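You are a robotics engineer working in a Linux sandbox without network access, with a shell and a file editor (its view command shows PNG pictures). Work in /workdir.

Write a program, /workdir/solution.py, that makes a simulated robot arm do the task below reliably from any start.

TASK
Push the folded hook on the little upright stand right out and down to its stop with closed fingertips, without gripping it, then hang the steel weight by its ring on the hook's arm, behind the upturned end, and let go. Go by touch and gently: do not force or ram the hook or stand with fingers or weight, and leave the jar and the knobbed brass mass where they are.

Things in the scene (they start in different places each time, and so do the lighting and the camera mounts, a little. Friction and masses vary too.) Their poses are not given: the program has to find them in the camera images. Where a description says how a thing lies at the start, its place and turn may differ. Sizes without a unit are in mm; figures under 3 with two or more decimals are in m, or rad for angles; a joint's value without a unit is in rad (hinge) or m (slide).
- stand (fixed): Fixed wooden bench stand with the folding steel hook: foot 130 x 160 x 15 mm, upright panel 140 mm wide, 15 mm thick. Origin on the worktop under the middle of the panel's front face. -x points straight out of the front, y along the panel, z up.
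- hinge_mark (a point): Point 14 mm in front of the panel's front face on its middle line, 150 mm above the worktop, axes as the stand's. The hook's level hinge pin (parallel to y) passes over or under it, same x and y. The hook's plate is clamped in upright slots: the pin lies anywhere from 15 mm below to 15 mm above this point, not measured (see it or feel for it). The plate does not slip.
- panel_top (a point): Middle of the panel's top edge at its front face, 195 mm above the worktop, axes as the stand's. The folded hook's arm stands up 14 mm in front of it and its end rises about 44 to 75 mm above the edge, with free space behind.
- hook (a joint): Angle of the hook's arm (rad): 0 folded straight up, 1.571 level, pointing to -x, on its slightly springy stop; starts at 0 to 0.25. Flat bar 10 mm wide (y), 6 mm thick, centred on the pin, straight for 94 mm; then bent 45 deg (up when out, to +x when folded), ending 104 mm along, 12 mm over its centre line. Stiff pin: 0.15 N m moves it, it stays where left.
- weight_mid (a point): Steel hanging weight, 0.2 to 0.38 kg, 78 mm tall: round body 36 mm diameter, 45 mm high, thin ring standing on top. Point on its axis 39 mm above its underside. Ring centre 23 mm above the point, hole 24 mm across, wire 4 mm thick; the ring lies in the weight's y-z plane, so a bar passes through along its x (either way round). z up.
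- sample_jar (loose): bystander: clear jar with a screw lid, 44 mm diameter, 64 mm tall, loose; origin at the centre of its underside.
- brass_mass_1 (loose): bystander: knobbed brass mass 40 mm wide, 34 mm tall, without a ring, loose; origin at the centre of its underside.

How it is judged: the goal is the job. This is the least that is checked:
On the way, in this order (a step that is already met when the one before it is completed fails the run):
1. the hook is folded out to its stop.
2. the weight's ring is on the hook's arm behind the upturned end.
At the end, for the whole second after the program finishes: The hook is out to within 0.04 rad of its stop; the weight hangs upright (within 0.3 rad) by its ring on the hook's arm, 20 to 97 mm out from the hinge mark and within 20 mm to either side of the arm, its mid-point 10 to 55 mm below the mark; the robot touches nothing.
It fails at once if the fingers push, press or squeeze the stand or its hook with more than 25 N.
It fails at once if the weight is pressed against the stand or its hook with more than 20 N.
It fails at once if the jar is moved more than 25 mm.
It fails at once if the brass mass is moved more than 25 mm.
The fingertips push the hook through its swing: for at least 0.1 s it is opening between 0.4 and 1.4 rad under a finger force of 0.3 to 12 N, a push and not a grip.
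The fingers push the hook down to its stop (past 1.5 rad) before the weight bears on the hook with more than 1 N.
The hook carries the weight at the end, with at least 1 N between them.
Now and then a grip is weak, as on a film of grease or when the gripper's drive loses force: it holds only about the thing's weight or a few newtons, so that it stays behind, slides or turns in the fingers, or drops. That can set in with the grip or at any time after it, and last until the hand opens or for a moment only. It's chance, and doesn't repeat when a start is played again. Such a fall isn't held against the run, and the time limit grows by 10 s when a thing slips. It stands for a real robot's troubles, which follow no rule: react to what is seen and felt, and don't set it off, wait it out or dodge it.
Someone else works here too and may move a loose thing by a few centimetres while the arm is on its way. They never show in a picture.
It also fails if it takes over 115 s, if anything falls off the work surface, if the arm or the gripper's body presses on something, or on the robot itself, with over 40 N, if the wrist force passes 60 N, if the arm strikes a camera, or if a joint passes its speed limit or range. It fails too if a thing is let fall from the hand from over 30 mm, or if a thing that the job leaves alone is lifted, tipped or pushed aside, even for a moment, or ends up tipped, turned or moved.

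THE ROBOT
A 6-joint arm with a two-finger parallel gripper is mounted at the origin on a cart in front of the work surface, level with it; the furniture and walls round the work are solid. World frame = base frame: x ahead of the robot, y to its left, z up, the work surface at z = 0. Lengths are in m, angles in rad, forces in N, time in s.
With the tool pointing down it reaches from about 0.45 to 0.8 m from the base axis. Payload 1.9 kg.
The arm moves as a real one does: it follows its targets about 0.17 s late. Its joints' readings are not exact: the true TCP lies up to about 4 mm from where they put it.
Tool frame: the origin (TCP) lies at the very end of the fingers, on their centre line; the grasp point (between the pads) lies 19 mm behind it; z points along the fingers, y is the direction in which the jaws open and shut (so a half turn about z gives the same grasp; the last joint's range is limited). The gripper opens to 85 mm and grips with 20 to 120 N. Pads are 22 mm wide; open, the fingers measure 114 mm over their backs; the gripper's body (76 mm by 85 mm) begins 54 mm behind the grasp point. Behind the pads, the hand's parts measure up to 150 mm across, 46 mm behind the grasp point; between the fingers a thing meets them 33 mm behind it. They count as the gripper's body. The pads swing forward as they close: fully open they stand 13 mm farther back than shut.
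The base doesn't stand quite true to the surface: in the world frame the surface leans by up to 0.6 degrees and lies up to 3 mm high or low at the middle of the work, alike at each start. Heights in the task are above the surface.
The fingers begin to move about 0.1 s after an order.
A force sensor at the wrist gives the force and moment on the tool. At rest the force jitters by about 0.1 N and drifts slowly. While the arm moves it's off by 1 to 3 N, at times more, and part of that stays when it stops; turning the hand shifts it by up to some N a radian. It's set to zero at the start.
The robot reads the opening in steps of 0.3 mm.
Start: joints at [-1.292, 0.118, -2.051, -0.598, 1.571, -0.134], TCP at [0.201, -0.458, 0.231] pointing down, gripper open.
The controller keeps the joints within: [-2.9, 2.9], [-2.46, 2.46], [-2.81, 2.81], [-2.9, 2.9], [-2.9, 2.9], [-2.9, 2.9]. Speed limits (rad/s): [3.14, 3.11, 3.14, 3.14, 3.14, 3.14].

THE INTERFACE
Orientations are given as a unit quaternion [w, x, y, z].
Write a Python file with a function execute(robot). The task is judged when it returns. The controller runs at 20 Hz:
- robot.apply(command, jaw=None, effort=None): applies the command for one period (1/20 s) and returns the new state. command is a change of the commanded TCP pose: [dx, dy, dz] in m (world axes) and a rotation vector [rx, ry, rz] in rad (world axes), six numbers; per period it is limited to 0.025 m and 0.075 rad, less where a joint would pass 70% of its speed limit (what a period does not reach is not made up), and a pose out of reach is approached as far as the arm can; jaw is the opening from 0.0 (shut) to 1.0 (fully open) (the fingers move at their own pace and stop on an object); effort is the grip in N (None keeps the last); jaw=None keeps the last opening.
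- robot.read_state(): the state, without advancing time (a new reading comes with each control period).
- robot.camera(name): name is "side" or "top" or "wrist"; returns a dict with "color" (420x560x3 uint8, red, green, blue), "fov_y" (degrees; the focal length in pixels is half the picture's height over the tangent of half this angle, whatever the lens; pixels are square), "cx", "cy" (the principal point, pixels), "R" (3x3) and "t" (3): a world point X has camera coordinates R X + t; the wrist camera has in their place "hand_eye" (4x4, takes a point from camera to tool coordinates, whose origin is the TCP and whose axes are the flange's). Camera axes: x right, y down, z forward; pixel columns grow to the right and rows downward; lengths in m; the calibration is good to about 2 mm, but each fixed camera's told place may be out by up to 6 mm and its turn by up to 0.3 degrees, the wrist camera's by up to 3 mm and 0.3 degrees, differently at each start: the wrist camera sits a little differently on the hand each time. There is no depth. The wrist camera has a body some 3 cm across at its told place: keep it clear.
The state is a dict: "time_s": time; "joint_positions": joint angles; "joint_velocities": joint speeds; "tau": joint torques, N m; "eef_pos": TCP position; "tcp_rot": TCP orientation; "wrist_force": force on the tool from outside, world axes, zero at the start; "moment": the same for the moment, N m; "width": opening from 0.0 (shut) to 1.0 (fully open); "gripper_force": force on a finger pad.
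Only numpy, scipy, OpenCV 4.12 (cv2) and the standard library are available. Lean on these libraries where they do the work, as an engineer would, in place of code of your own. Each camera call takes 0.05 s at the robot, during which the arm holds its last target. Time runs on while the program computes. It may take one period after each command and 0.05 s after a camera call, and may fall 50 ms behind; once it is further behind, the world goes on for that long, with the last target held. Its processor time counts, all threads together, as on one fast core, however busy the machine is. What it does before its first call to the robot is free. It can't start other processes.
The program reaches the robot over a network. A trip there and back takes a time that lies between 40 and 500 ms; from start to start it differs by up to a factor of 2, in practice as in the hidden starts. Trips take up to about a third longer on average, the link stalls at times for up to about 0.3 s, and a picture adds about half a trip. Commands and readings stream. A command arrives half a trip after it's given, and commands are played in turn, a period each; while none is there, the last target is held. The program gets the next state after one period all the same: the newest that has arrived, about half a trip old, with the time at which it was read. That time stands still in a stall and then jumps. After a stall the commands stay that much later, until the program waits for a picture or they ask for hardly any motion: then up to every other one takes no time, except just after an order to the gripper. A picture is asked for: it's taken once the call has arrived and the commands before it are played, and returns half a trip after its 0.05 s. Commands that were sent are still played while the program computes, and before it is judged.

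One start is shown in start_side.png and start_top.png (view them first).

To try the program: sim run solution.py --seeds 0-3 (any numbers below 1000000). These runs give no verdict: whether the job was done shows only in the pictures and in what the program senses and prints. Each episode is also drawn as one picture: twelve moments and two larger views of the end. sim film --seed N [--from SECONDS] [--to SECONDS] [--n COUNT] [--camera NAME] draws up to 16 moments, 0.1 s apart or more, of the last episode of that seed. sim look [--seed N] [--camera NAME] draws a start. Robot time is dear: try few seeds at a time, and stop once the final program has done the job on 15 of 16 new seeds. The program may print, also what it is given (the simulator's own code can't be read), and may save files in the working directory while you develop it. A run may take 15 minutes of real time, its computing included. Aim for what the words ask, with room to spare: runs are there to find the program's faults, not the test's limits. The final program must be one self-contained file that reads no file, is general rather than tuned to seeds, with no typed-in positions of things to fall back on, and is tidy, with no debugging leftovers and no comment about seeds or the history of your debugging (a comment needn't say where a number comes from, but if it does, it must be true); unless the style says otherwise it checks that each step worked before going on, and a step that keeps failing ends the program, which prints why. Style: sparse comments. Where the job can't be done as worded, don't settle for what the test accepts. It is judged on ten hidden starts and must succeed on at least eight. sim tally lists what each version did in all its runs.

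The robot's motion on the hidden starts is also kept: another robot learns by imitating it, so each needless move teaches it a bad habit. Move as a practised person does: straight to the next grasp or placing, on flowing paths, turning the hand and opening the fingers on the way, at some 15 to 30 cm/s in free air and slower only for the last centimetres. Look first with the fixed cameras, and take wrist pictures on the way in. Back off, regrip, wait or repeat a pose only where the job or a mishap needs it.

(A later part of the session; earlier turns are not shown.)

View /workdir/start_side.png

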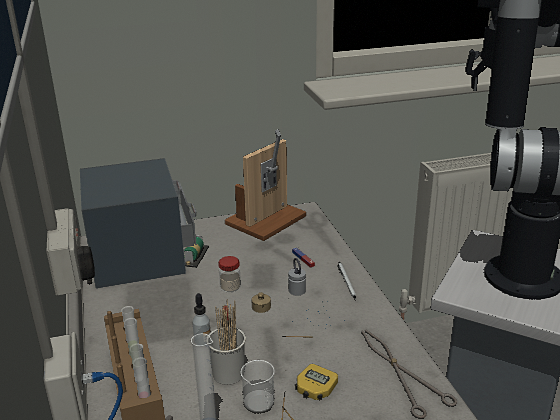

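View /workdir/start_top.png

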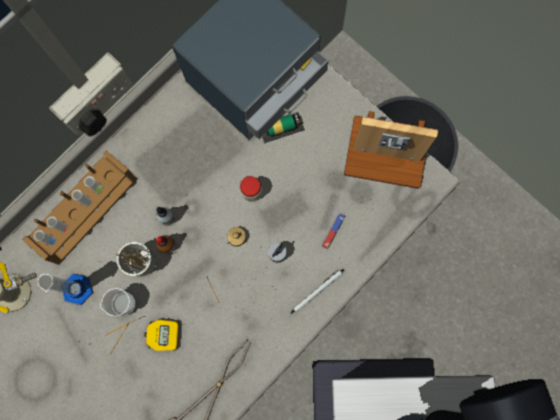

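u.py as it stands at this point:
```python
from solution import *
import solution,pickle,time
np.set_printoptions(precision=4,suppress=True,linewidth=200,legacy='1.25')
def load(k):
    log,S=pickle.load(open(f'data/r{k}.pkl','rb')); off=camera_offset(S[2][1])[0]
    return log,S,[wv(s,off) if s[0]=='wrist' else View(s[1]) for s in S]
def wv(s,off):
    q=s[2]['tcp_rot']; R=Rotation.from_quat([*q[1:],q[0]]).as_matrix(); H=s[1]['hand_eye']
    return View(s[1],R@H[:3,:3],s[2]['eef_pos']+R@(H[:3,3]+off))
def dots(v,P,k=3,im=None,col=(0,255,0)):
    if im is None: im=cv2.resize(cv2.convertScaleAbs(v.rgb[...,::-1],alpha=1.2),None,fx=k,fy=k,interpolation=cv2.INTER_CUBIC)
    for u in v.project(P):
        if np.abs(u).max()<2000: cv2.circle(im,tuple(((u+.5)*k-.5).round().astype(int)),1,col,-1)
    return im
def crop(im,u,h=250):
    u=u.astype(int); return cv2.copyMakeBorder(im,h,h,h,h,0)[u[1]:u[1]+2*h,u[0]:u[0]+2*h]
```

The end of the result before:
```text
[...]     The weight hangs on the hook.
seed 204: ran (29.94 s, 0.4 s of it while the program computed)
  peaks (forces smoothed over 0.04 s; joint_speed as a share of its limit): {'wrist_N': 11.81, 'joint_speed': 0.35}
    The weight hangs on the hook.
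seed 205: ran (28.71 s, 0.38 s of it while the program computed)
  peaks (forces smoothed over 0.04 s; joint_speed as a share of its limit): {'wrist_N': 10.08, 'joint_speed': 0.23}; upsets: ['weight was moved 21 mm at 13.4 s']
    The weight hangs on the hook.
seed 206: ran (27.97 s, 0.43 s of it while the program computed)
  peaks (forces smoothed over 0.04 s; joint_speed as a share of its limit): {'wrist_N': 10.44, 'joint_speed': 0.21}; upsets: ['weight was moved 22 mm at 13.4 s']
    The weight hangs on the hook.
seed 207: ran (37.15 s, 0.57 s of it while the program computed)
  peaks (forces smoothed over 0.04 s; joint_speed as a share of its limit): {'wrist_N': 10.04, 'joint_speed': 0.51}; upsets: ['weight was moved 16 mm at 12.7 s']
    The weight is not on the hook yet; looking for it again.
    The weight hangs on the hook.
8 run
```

```bash
cd /workdir && sim run solution.py --seeds 208-215 | grep -v 'drawn\|printed'; python3 - <<'E'
import cv2,glob,numpy as np
ims=[]
for k in range(200,216):
    f=sorted(glob.glob(f'pics/film_*_{k}.png'),key=lambda s:int(s.split('_')[1]))[0]; im=cv2.imread(f)
    a=im[675:1125,130:520]; b=cv2.resize(im[470:640,960:1130],(450,450),interpolation=cv2.INTER_CUBIC)[:,80:370]
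    c=cv2.resize(np.hstack([a,b]),None,fx=.7,fy=.7,interpolation=cv2.INTER_AREA); cv2.putText(c,str(k),(4,20),0,.7,(0,255,255),2); ims.append(c)
cv2.imwrite('a.png',np.vstack([np.hstack(ims[i:i+4]) for i in range(0,16,4)]))
E
sim tally | tail -6; sim film --seed 207 --from 14 --to 29 --n 16 --camera wrist
```

View /workdir/a.png

```text
seed 208: ran (26.87 s, 0.39 s of it while the program computed)
  peaks (forces smoothed over 0.04 s; joint_speed as a share of its limit): {'wrist_N': 8.93, 'joint_speed': 0.25}
    The weight hangs on the hook.
seed 209: stopped at 13.63 s: the arm or the gripper's body pressed on something with over 40 N (gripper body on drawer_chest_c18) (13.63 s, 0.25 s of it while the program computed)
  peaks (forces smoothed over 0.04 s; joint_speed as a share of its limit): {'wrist_N': 53.89, 'joint_speed': 0.33}
seed 210: ran (26.12 s, 0.4 s of it while the program computed)
  peaks (forces smoothed over 0.04 s; joint_speed as a share of its limit): {'wrist_N': 9.42, 'joint_speed': 0.35}; upsets: ['weight was moved 23 mm at 11.8 s']
    The weight hangs on the hook.
seed 211: ran (28.53 s, 0.41 s of it while the program computed)
  peaks (forces smoothed over 0.04 s; joint_speed as a share of its limit): {'wrist_N': 10.16, 'joint_speed': 0.36}; upsets: ['weight was moved 22 mm at 14.0 s']
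    The weight hangs on the hook.
seed 212: ran (27.15 s, 0.42 s of it while the program computed)
  peaks (forces smoothed over 0.04 s; joint_speed as a share of its limit): {'wrist_N': 9.4, 'joint_speed': 0.51}
    The weight hangs on the hook.
seed 213: ran (27.83 s, 0.4 s of it while the program computed)
  peaks (forces smoothed over 0.04 s; joint_speed as a share of its limit): {'wrist_N': 9.94, 'joint_speed': 0.49}
    The weight hangs on the hook.
seed 214: ran (28.02 s, 0.38 s of it while the program computed)
  peaks (forces smoothed over 0.04 s; joint_speed as a share of its limit): {'wrist_N': 10.28, 'joint_speed': 0.34}; upsets: ['weight was moved 24 mm at 12.7 s']
    The weight hangs on the hook.
seed 215: ran (30.86 s, 0.42 s of it while the program computed)
  peaks (forces smoothed over 0.04 s; joint_speed as a share of its limit): {'wrist_N': 9.69, 'joint_speed': 0.34}; upsets: ['weight was moved 25 mm at 12.3 s']
    The weight is not on the hook yet; looking for it again.
    The weight hangs on the hook.
8 run
version 7, drop.py: 11 runs, on seeds 25,27,29-33; peak wrist force 69 N, highest fall 85 mm, largest shift of a thing to be left alone 23 mm
version 8, bad.py: 1 runs, on seeds 28; peak wrist force 21 N, highest fall 0 mm, largest shift of a thing to be left alone 0 mm
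version 9, dev.py: 6 runs, on seeds 50,107,111,113-114; peak wrist force 11 N, highest fall 0 mm, largest shift of a thing to be left alone 0 mm
version 10, solution.py: 16 runs, on seeds 100-115; peak wrist force 28 N, highest fall 0 mm, largest shift of a thing to be left alone 0 mm
version 11, edge.py: 2 runs, on seeds 113-114; peak wrist force 10 N, highest fall 0 mm, largest shift of a thing to be left alone 0 mm
version 12, solution.py as it stands: 16 runs, on seeds 200-215; peak wrist force 54 N, highest fall 65 mm, largest shift of a thing to be left alone 0 mm
picture: /workdir/pics/part_10_207.png
```

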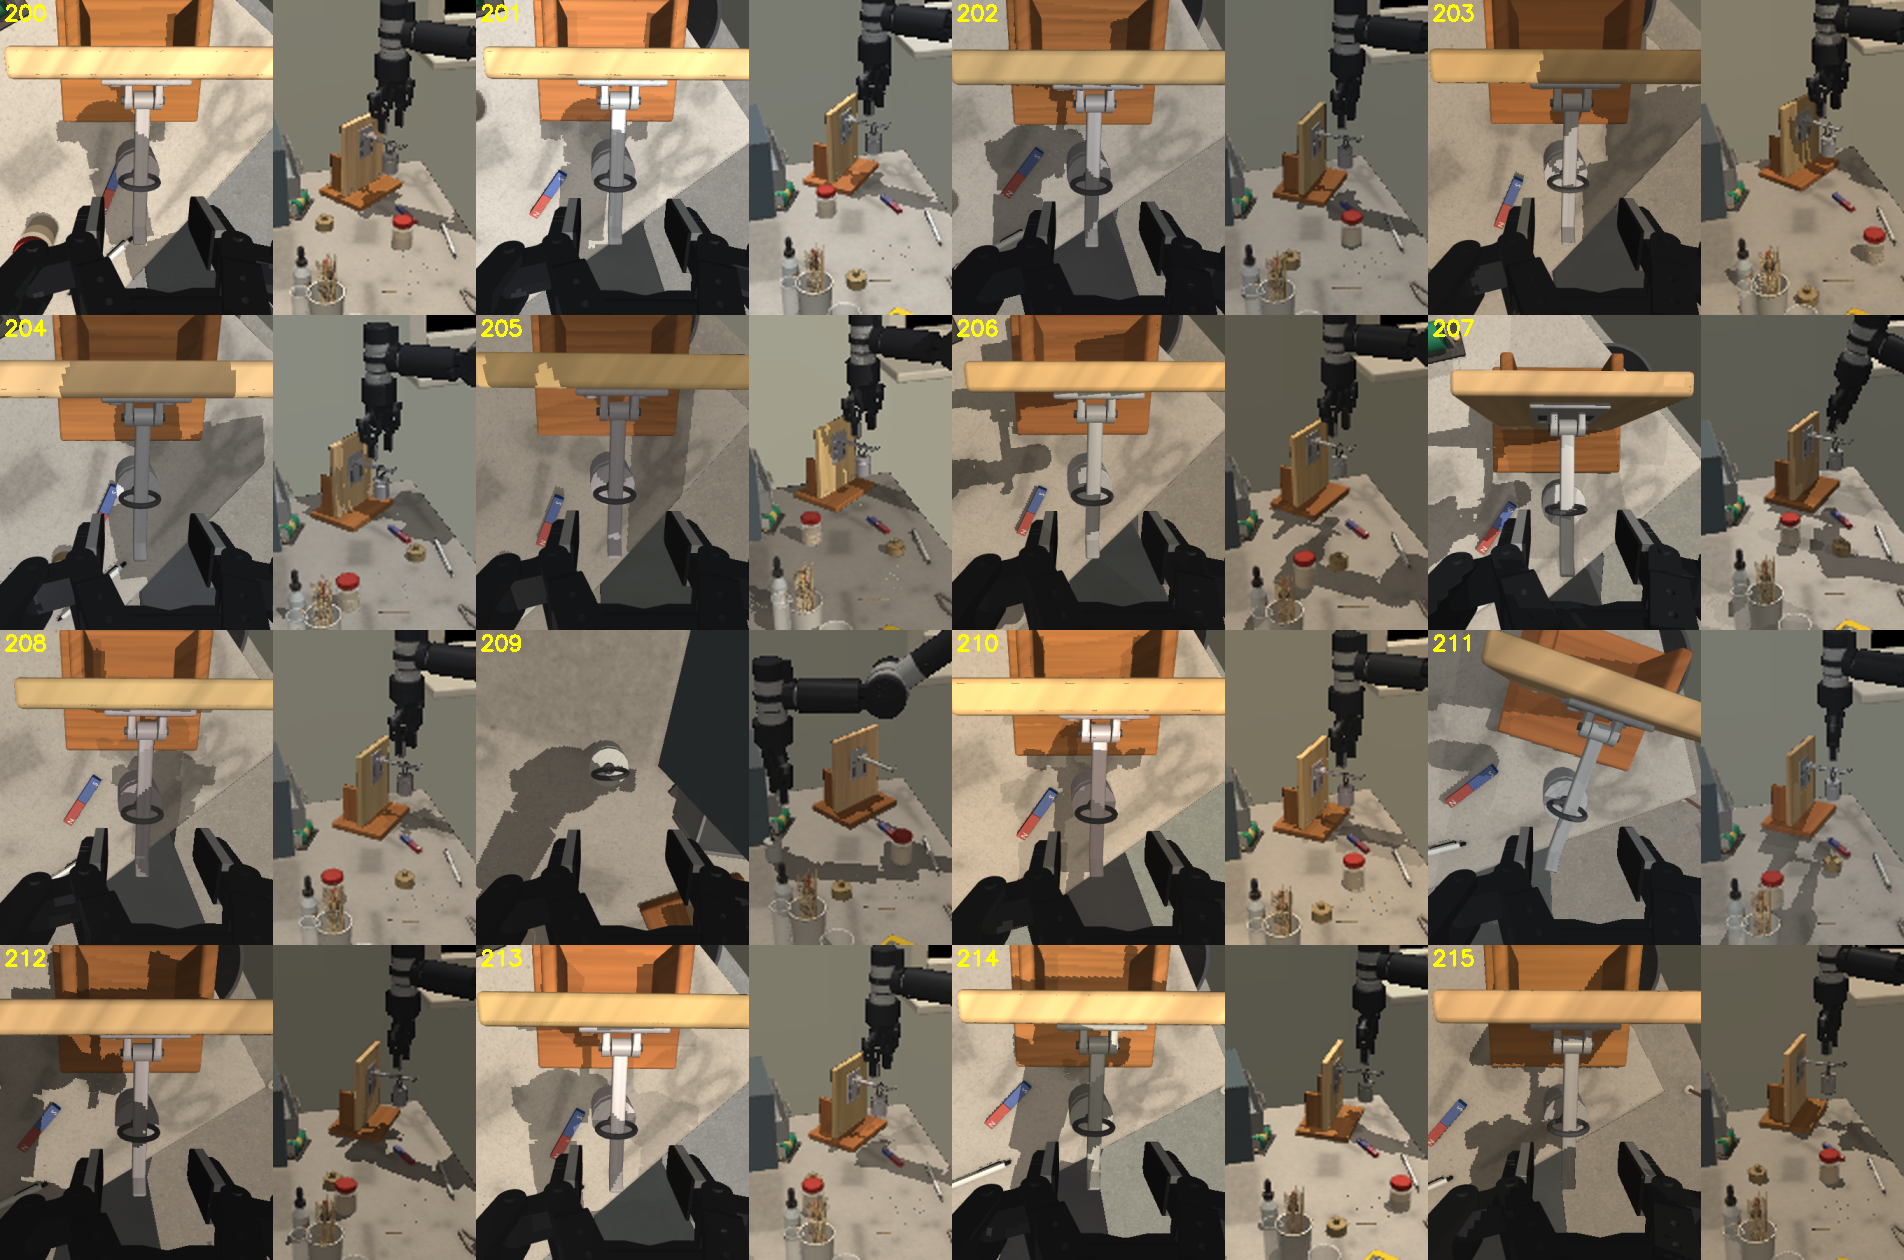

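View /workdir/pics/part_10_207.png

```bash
cd /workdir && cp pics/film_*_209.png b.png; sim film --seed 215 --from 14 --to 22 --n 16 --camera wrist; cat cap.py
```

View /workdir/b.png

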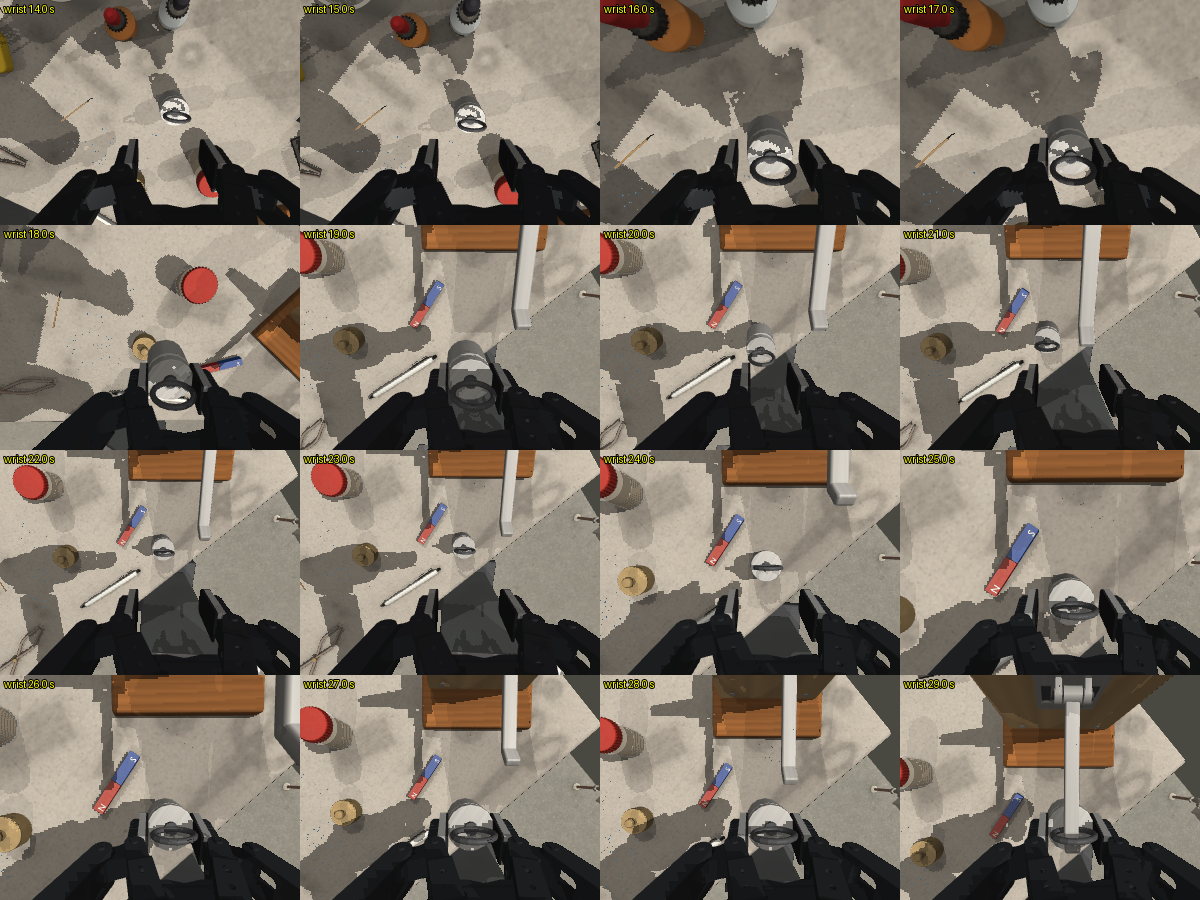

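```text
picture: /workdir/pics/part_11_215.png
import numpy as np, pickle, time, os
def execute(robot):
    s=robot.read_state()
    d={'s':s}
    for n in ('top','side','wrist'):
        d[n]=robot.camera(n)
        print(n, robot.read_state()['time_s'])
    k=len([f for f in os.listdir('/workdir/data') if f.startswith('c')])
    pickle.dump(d,open('/workdir/data/c%d_%d.pkl'%(k,os.getpid()),'wb'))
    np.set_printoptions(precision=4,suppress=True)
    if k==0:
      print(s)
      for n in ('top','side','wrist'):
        print(n,{a:b for a,b in d[n].items() if a!='color'})
```

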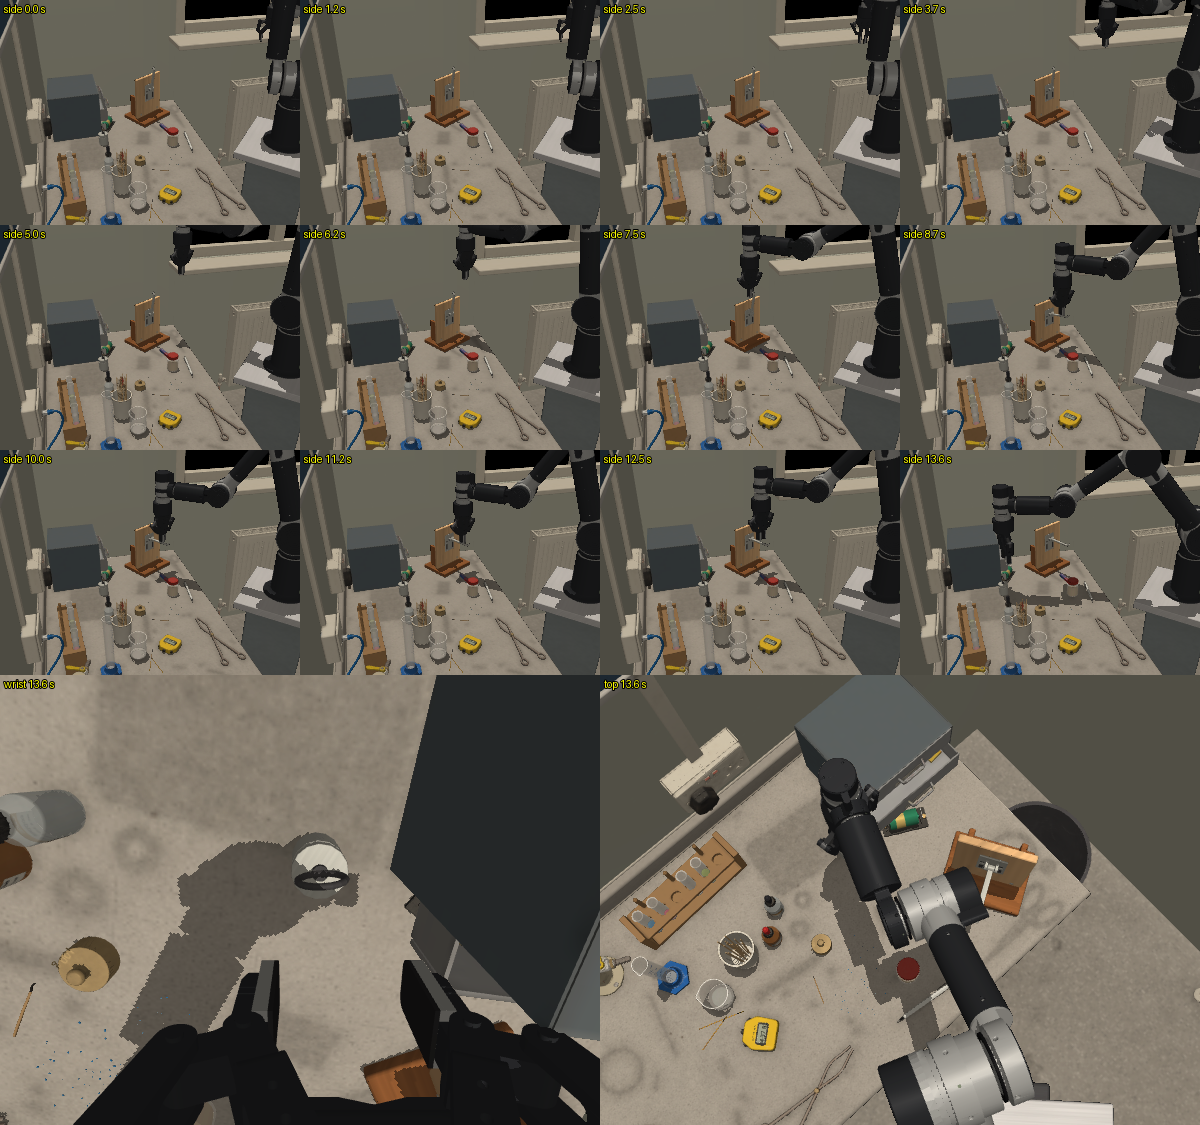

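```bash
cd /workdir && rm -f data/c*.pkl; sim run cap.py --seeds 209 >/dev/null; mv data/c*.pkl data/s209.pkl; cat > t17.py <<'E'
from u import *
def job(k):
    d=pickle.load(open(f'data/s{k}.pkl','rb')); j=Job.__new__(Job); j.top=View(d['top']); j.stand=find_stand(j.top); j.room=room_maps(j.top,j.stand); j.pin=PIN_Z
    j.arm=Arm.__new__(Arm); j.arm.attitude=np.array([j.stand[3],0]); j.guess=weights_from_above(j.top)[0][1]; j.arm.target=j.at(PIN_X-PUSH_RADIUS+PAD_HALF,0,PIN_Z+.003); return j
if __name__=='__main__':
  j=job(209); print(j.stand,j.guess,j.plan_grasp(j.guess))
  im=cv2.resize(j.top.rgb[...,::-1],None,fx=3,fy=3).copy()
  for r,c in zip(j.room,((0,0,255),(255,0,0))): cv2.drawContours(im,cv2.findContours(cv2.resize((r==0).astype(np.uint8),None,fx=3,fy=3,interpolation=0),1,1)[0],-1,c,1)
  tcp,att,_=j.plan_grasp(j.guess)
  for b in HAND:
    c=tcp+hand_rot(att)@b[:3]; im=dots(j.top,(c+b[3]*RIM)*[1,1,0],3,im)
  cv2.imwrite('a.png',im[:900,400:1600])
  for k in [*range(24),*range(34,74),209]:
    j=job(k); tcp,att,lack=j.plan_grasp(j.guess); d=sample(j.room[0],j.top.project(j.guess[None,:3]*[1,1,0]))[0]*j.top.eye[2]/j.top.focal
    if d<.12: print(k,j.guess[:4],round(d,3),np.round(att,2),round(lack,4))
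E
python3 t17.py
```

View /workdir/a.png

View /workdir/pics/part_11_215.png

```text
[ 0.5556  0.0815  0.0017 -0.2446  0.0016  0.0005] [0.6019 0.3514 0.062  0.9817 0.     0.    ] (array([0.6019, 0.3514, 0.031 ]), [0.9817477042468103, 0], 0.0)
1 [0.6087 0.3802 0.062  2.9452] 0.065 [2.95 0.  ] 0.0
5 [0.5315 0.4498 0.062  1.5708] 0.11 [-1.57  0.  ] 0.0
43 [0.565  0.3892 0.062  0.    ] 0.113 [-0.  0.] 0.0
57 [0.5711 0.3056 0.062  0.589 ] 0.097 [0.59 0.  ] 0.0
209 [0.6019 0.3514 0.062  0.9817] 0.071 [0.98 0.  ] 0.0
```

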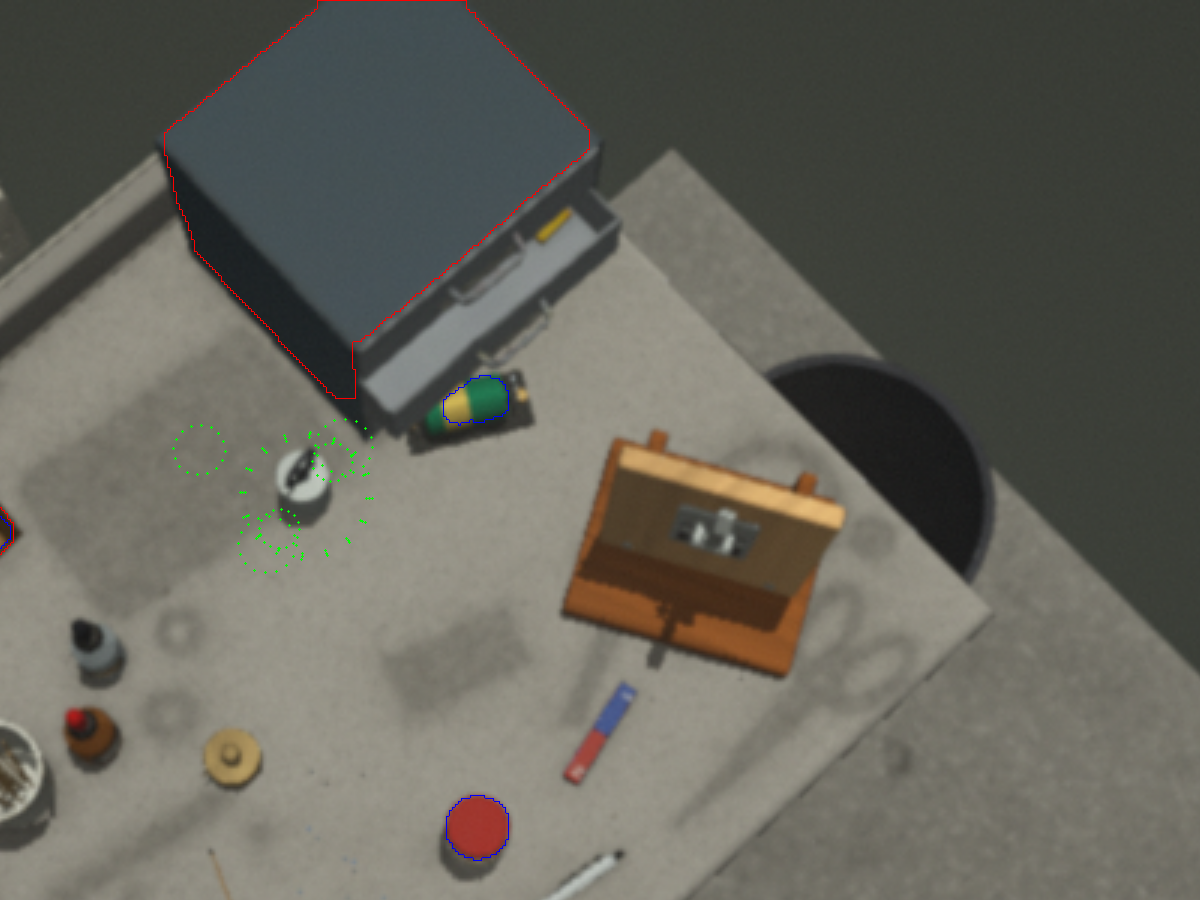

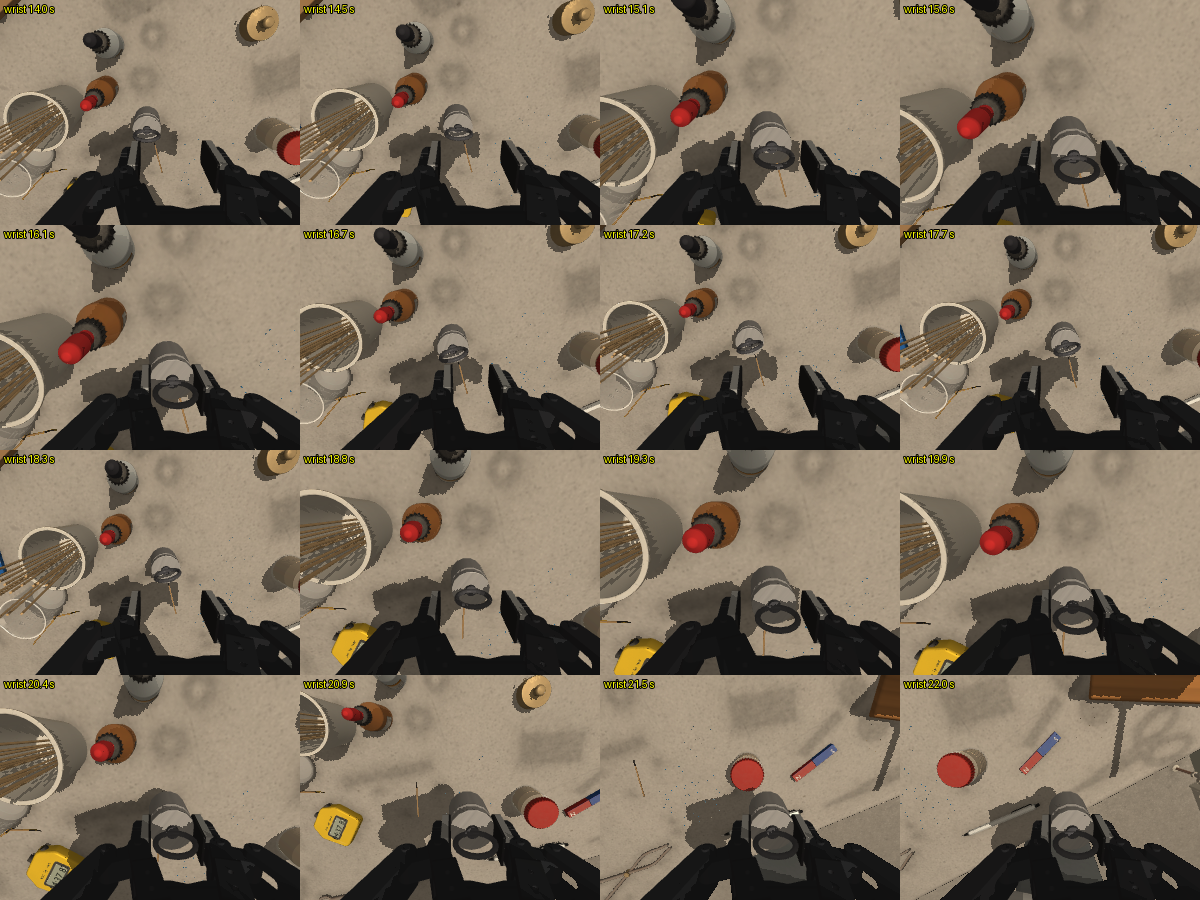

